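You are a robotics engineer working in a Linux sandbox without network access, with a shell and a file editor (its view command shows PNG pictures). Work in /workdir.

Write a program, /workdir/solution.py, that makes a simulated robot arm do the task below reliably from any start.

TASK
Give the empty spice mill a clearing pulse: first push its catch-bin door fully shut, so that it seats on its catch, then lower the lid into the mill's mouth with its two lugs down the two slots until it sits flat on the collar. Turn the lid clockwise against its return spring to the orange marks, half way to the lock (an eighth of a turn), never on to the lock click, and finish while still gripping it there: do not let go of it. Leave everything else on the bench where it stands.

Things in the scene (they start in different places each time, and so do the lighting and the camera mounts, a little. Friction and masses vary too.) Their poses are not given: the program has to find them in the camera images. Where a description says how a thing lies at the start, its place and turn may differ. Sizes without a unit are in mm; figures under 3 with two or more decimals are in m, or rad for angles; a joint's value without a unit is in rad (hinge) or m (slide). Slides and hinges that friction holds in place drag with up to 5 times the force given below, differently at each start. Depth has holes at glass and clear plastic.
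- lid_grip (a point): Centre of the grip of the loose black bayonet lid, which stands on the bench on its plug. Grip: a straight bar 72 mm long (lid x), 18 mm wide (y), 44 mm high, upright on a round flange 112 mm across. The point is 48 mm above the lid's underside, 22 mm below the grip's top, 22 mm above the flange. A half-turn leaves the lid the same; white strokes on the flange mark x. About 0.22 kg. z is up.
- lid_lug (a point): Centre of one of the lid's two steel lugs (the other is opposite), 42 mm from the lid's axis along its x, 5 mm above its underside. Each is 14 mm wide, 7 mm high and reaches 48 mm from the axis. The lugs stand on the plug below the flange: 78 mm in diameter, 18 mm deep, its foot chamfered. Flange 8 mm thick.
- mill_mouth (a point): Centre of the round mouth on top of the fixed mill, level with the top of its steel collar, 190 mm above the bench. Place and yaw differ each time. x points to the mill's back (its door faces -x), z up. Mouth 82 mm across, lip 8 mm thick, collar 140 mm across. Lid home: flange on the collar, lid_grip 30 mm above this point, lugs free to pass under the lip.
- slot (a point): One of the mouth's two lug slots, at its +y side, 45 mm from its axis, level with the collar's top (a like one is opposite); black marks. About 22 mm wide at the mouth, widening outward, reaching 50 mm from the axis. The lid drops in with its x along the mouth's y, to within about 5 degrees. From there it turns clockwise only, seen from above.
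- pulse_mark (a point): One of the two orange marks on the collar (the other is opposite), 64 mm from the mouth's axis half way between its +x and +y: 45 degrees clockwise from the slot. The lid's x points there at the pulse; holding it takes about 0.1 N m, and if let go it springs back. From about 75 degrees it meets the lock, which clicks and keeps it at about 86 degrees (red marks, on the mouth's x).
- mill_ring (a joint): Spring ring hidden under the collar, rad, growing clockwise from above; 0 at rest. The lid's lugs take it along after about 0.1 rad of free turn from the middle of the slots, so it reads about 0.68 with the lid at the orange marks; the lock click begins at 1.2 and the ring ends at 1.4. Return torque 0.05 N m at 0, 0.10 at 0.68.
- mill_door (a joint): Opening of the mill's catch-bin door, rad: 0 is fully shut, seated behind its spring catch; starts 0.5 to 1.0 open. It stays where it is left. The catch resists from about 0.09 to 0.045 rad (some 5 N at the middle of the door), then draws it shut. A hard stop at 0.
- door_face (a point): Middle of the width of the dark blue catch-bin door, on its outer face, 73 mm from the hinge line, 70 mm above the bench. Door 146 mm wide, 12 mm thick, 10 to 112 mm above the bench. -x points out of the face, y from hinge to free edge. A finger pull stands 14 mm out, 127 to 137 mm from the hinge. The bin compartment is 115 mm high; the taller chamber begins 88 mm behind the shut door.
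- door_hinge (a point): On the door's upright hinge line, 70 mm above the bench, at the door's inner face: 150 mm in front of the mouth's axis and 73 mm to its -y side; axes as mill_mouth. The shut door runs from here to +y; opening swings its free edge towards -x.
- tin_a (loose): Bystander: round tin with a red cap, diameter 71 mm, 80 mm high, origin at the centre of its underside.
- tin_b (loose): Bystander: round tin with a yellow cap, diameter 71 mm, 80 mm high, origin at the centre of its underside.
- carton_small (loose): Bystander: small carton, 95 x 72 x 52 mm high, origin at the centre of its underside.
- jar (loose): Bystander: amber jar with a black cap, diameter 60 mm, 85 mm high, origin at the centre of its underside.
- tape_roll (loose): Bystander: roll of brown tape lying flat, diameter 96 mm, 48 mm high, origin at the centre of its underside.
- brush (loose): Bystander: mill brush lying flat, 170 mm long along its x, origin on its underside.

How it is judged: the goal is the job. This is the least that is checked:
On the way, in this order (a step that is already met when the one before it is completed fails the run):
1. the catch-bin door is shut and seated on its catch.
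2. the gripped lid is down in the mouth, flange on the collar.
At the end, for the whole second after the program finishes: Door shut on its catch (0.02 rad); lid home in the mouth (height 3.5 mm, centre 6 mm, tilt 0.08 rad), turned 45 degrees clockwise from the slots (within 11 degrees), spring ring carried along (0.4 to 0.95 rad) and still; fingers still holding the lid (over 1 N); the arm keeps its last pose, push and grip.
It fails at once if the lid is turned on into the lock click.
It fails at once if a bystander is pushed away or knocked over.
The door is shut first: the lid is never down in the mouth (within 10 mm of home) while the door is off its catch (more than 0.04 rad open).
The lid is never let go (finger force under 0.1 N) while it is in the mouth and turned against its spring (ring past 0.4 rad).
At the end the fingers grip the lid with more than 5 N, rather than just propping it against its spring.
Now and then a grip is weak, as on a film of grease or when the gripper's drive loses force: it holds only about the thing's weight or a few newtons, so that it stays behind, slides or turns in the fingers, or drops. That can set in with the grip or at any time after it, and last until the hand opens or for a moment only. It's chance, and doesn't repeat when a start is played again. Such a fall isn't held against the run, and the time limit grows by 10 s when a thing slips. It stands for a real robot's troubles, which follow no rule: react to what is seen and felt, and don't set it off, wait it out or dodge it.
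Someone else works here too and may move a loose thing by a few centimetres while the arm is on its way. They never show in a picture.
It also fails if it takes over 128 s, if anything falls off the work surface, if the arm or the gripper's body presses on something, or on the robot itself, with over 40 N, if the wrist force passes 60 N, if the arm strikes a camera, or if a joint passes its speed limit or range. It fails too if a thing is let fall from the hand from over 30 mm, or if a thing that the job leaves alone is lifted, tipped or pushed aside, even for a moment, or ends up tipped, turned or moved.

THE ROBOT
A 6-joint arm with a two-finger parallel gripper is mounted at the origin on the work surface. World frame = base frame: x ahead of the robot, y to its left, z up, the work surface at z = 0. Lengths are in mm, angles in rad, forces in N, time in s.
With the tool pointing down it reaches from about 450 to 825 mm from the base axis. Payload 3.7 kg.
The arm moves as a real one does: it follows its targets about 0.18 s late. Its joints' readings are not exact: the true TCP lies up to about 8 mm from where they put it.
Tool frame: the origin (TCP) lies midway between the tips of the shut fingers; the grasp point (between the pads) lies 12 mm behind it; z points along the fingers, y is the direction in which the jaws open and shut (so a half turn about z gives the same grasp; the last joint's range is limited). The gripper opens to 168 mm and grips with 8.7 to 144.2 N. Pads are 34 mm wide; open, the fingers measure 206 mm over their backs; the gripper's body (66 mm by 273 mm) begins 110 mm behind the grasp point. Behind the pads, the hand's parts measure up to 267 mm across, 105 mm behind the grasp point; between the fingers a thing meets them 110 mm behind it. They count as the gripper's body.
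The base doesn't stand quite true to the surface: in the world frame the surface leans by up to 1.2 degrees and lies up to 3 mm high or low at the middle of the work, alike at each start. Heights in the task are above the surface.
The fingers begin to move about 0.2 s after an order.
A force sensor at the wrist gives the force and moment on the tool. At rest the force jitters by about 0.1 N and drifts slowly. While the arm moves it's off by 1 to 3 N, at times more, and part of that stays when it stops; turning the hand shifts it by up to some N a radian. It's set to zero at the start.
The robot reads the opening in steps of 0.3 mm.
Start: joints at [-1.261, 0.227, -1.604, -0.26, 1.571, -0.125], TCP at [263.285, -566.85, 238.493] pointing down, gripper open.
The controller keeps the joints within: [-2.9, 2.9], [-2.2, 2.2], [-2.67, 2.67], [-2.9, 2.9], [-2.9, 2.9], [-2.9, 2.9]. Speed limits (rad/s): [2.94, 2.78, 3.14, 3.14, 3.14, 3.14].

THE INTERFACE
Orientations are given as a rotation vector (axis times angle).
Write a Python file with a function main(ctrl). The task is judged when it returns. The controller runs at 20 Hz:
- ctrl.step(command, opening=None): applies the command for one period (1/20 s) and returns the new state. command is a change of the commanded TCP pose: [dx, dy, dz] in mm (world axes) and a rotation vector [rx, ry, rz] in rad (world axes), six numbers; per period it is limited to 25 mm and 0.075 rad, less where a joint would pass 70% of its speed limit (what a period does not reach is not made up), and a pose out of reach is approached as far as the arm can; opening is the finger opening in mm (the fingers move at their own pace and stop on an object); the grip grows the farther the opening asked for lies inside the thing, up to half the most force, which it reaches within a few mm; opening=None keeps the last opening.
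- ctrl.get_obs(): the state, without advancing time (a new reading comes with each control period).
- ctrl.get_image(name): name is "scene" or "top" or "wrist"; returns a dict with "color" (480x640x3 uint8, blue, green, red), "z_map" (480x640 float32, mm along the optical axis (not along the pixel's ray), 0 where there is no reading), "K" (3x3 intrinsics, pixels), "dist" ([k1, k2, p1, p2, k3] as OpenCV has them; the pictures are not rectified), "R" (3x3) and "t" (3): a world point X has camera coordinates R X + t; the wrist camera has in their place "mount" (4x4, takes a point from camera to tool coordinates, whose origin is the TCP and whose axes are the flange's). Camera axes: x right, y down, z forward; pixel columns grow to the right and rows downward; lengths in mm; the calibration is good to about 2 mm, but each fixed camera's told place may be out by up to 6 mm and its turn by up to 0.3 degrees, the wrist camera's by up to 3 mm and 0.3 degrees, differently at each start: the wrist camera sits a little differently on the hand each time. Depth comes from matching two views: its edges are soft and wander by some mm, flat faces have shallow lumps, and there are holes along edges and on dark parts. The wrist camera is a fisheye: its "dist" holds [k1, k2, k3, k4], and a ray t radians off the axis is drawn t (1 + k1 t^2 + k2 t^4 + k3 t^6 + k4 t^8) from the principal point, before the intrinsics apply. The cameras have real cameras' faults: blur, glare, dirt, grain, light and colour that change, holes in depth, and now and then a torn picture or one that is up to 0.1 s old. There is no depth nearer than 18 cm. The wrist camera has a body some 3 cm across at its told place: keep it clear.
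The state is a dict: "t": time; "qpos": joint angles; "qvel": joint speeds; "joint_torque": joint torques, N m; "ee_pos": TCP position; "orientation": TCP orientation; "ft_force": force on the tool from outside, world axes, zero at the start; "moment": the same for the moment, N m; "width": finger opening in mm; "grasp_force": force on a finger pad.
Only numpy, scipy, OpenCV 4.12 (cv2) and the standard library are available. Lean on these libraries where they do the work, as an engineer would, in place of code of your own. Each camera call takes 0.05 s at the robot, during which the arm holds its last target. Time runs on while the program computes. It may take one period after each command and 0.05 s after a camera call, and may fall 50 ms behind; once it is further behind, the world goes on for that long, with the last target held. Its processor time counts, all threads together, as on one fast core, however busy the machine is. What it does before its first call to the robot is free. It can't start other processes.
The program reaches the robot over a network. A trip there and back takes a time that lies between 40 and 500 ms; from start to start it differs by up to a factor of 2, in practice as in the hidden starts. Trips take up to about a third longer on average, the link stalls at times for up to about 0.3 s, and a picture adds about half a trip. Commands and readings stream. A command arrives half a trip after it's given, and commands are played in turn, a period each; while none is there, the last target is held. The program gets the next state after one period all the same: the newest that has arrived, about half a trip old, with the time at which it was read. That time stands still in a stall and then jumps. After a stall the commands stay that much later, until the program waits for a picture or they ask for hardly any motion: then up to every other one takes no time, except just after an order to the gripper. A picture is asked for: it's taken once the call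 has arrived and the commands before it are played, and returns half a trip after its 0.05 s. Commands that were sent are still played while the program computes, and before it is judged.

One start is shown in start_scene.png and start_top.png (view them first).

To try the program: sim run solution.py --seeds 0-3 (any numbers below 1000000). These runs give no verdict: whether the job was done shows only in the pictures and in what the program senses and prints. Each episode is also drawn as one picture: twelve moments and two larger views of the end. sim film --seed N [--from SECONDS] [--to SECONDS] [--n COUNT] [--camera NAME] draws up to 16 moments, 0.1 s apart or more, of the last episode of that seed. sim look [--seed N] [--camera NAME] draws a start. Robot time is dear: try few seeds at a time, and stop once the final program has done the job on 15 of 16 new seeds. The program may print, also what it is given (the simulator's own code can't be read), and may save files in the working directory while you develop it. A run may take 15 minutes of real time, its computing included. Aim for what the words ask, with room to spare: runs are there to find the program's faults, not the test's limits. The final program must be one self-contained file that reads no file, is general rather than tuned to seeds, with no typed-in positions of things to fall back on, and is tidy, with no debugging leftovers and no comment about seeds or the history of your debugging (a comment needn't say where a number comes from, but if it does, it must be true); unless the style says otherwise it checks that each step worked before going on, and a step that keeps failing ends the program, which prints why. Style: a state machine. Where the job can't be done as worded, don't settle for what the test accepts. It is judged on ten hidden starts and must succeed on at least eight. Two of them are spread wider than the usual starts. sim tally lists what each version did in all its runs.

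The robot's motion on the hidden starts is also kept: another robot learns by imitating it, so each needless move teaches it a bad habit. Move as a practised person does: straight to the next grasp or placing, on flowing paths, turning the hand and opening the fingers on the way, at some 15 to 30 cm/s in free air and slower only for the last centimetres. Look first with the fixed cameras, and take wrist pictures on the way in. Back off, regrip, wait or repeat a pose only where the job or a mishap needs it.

View /workdir/start_scene.png

View /workdir/start_top.png

```bash
cd /workdir; ls -la; sim --help; sim run --help; sim look --help; sim film --help; nproc; python3 -V
```

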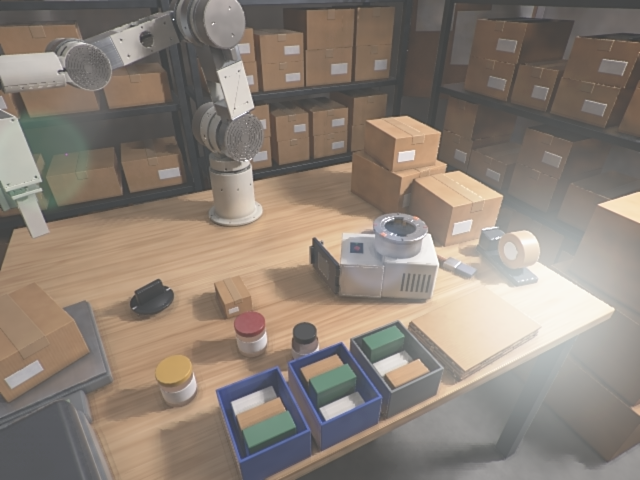

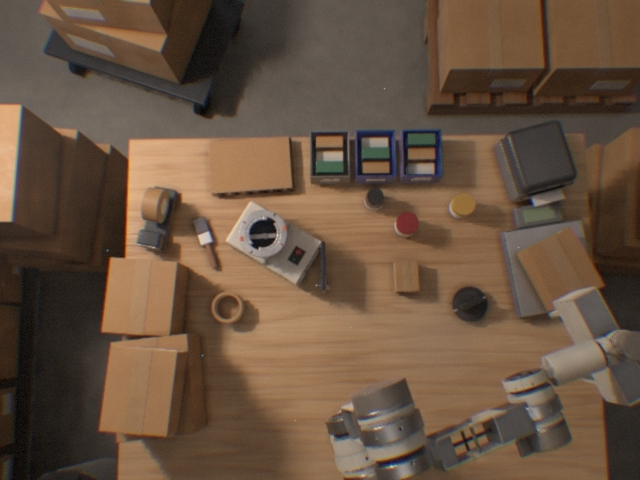

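```text
total 752
drwxr-xr-x  3 agent agent   4096 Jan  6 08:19 .
drwxr-xr-x 23 root  root    4096 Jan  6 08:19 ..
drwxr-xr-x  2 agent agent   4096 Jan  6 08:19 pics
-rw-r--r--  1 agent agent 346950 Jan  1  1970 start_scene.png
-rw-r--r--  1 agent agent 407412 Jan  1  1970 start_top.png
usage: sim [-h] {run,look,film,tally} ...

positional arguments:
  {run,look,film,tally}

options:
  -h, --help            show this help message and exit
usage: sim run [-h] [--seeds SEEDS] [--film] program

positional arguments:
  program

options:
  -h, --help     show this help message and exit
  --seeds SEEDS
  --film
usage: sim look [-h] [--seed SEED] [--camera CAMERA]

options:
  -h, --help       show this help message and exit
  --seed SEED
  --camera CAMERA
usage: sim film [-h] [--seed SEED] [--from START] [--to STOP] [--n N]
                [--camera CAMERA]

options:
  -h, --help       show this help message and exit
  --seed SEED
  --from START
  --to STOP
  --n N
  --camera CAMERA
4
Python 3.13.15
```

```bash
cd /workdir; mkdir -p data; cat > grab.py <<'E'
import numpy as np, pickle, time, os
def main(ctrl):
    d={'obs':ctrl.get_obs()}
    for n in ('top','scene','wrist'):
        d[n]=ctrl.get_image(n); print(n, ctrl.get_obs()['t'])
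    d['top2']=ctrl.get_image('top')
    k=len([f for f in os.listdir('data') if f.startswith('s')])
    pickle.dump(d,open('data/s%d.pkl'%k,'wb'))
    if k==0:
        print(d['obs'])
        for n in ('top','scene','wrist'):
            print(n,{a:b for a,b in d[n].items() if a not in('color','z_map')})
E
time sim run grab.py --seeds 0-7; ls data pics; python3 -c "import matplotlib, cv2, scipy"
```

```text
seed 0: ran (3.03 s)
  peaks (forces smoothed over 0.04 s; joint_speed as a share of its limit): {'wrist_N': 0.05, 'joint_speed': 0.0}
  printed:
    top 0.2667
    scene 0.7167
    wrist 1.125
seed 1: ran (3.08 s)
  peaks (forces smoothed over 0.04 s; joint_speed as a share of its limit): {'wrist_N': 0.05, 'joint_speed': 0.0}
  printed:
    top 0.3333
    scene 0.7167
    wrist 1.1417
seed 2: ran (2.98 s)
  peaks (forces smoothed over 0.04 s; joint_speed as a share of its limit): {'wrist_N': 0.05, 'joint_speed': 0.0}
  printed:
    top 0.3083
    scene 0.7167
    wrist 1.1083
seed 3: ran (3.33 s)
  peaks (forces smoothed over 0.04 s; joint_speed as a share of its limit): {'wrist_N': 0.05, 'joint_speed': 0.0}
  printed:
    top 0.3667
    scene 0.825
    wrist 1.3917
    {'t': 0.0, 'qpos': array([-1.26109438,  0.22663067, -1.60423739, -0.25952127,  1.57081405,
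           -0.12510028]), 'qvel': array([-0.00074116,  0.00090862,  0.00029187,  0.0007539 , -0.00026727,
           -0.00093704]), 'joint_torque': array([-3.48746927e-01, -4.94076888e+01,  3.72184065e+01, -8.85288853e+00,
           -3.98755550e-02, -1.12590791e-03]), 'ee_pos': array([ 263.24149266, -566.6875837 ,  238.34329506]), 'orientation': array([-2.64799219e+00,  1.68980650e+00,  6.47305900e-04]), 'ft_force': array([0., 0., 0.]), 'moment': array([-0.00354487,  0.00055522,  0.00270234]), 'grasp_force': 0.0, 'width': 167.929}
    top {'K': array([[603.46666667,   0.        , 337.5       ],
           [  0.        , 603.46666667, 254.56666667],
           [  0.        ,   0.        ,   1.        ]]), 'dist': array([-0.0103,  0.    ,  0.    ,  0.    ,  0.    ]), 'R': array([[ 0.023257  , -0.99963891, -0.01345955],
           [-0.99115735, -0.02129622, -0.13097168],
           [ 0.13063775,  0.01638654, -0.99129474]]), 't': array([  74.60357958,  535.56705069, 1864.77127802])}
    scene {'K': array([[388.57,   0.  , 314.81],
           [  0.  , 388.52, 244.15],
           [  0.  ,   0.  ,   1.  ]]), 'dist': array([-0.04981,  0.05189, -0.00034,  0.00079, -0.01515]), 'R': array([[ 0.44662117,  0.89470844,  0.00513112],
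           [ 0.54000183, -0.26497702, -0.79886495],
           [-0.71339159,  0.35956081, -0.60148854]]), 't': array([-298.369995  , -185.36772556, 1441.60428464])}
    wrist {'K': array([[419.3,   0. , 319.5],
           [  0. , 419. , 239.5],
           [  0. ,   0. ,   1. ]]), 'dist': array([-0.012,  0.   ,  0.   ,  0.   ]), 'mount': array([[-2.73752134e-04, -9.69214735e-01, -2.46216819e-01,
             8.39137768e+01],
           [ 9.99999945e-01, -3.11854461e-04,  1.15759027e-04,
            -1.69703748e+01],
           [-1.88979168e-04, -2.46216774e-01,  9.69214767e-01,
            -2.19869646e+02],
           [ 0.00000000e+00,  0.00000000e+00,  0.00000000e+00,
             1.00000000e+00]])}
seed 4: ran (3.46 s)
  peaks (forces smoothed over 0.04 s; joint_speed as a share of its limit): {'wrist_N': 0.05, 'joint_speed': 0.0}
  printed:
    top 0.3833
    scene 0.9833
    wrist 1.4917
seed 5: ran (3.78 s)
  peaks (forces smoothed over 0.04 s; joint_speed as a share of its limit): {'wrist_N': 0.05, 'joint_speed': 0.0}
  printed:
    top 0.5167
    scene 1.1167
    wrist 1.7333
seed 6: ran (3.53 s)
  peaks (forces smoothed over 0.04 s; joint_speed as a share of its limit): {'wrist_N': 0.05, 'joint_speed': 0.0}
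  printed:
    top 0.375
    scene 0.9333
    wrist 1.55
seed 7: ran (3.24 s)
  peaks (forces smoothed over 0.04 s; joint_speed as a share of its limit): {'wrist_N': 0.05, 'joint_speed': 0.0}
  printed:
    top 0.3833
    scene 0.8667
    wrist 1.275
8 run
data:
s0.pkl
s1.pkl
s2.pkl
s3.pkl
s4.pkl
s5.pkl
s6.pkl
s7.pkl

pics:

real	0m28.681s
user	0m0.032s
sys	0m0.012s
Traceback (most recent call last):
  File "<string>", line 1, in <module>
    import matplotlib, cv2, scipy
ModuleNotFoundError: No module named 'matplotlib'
```

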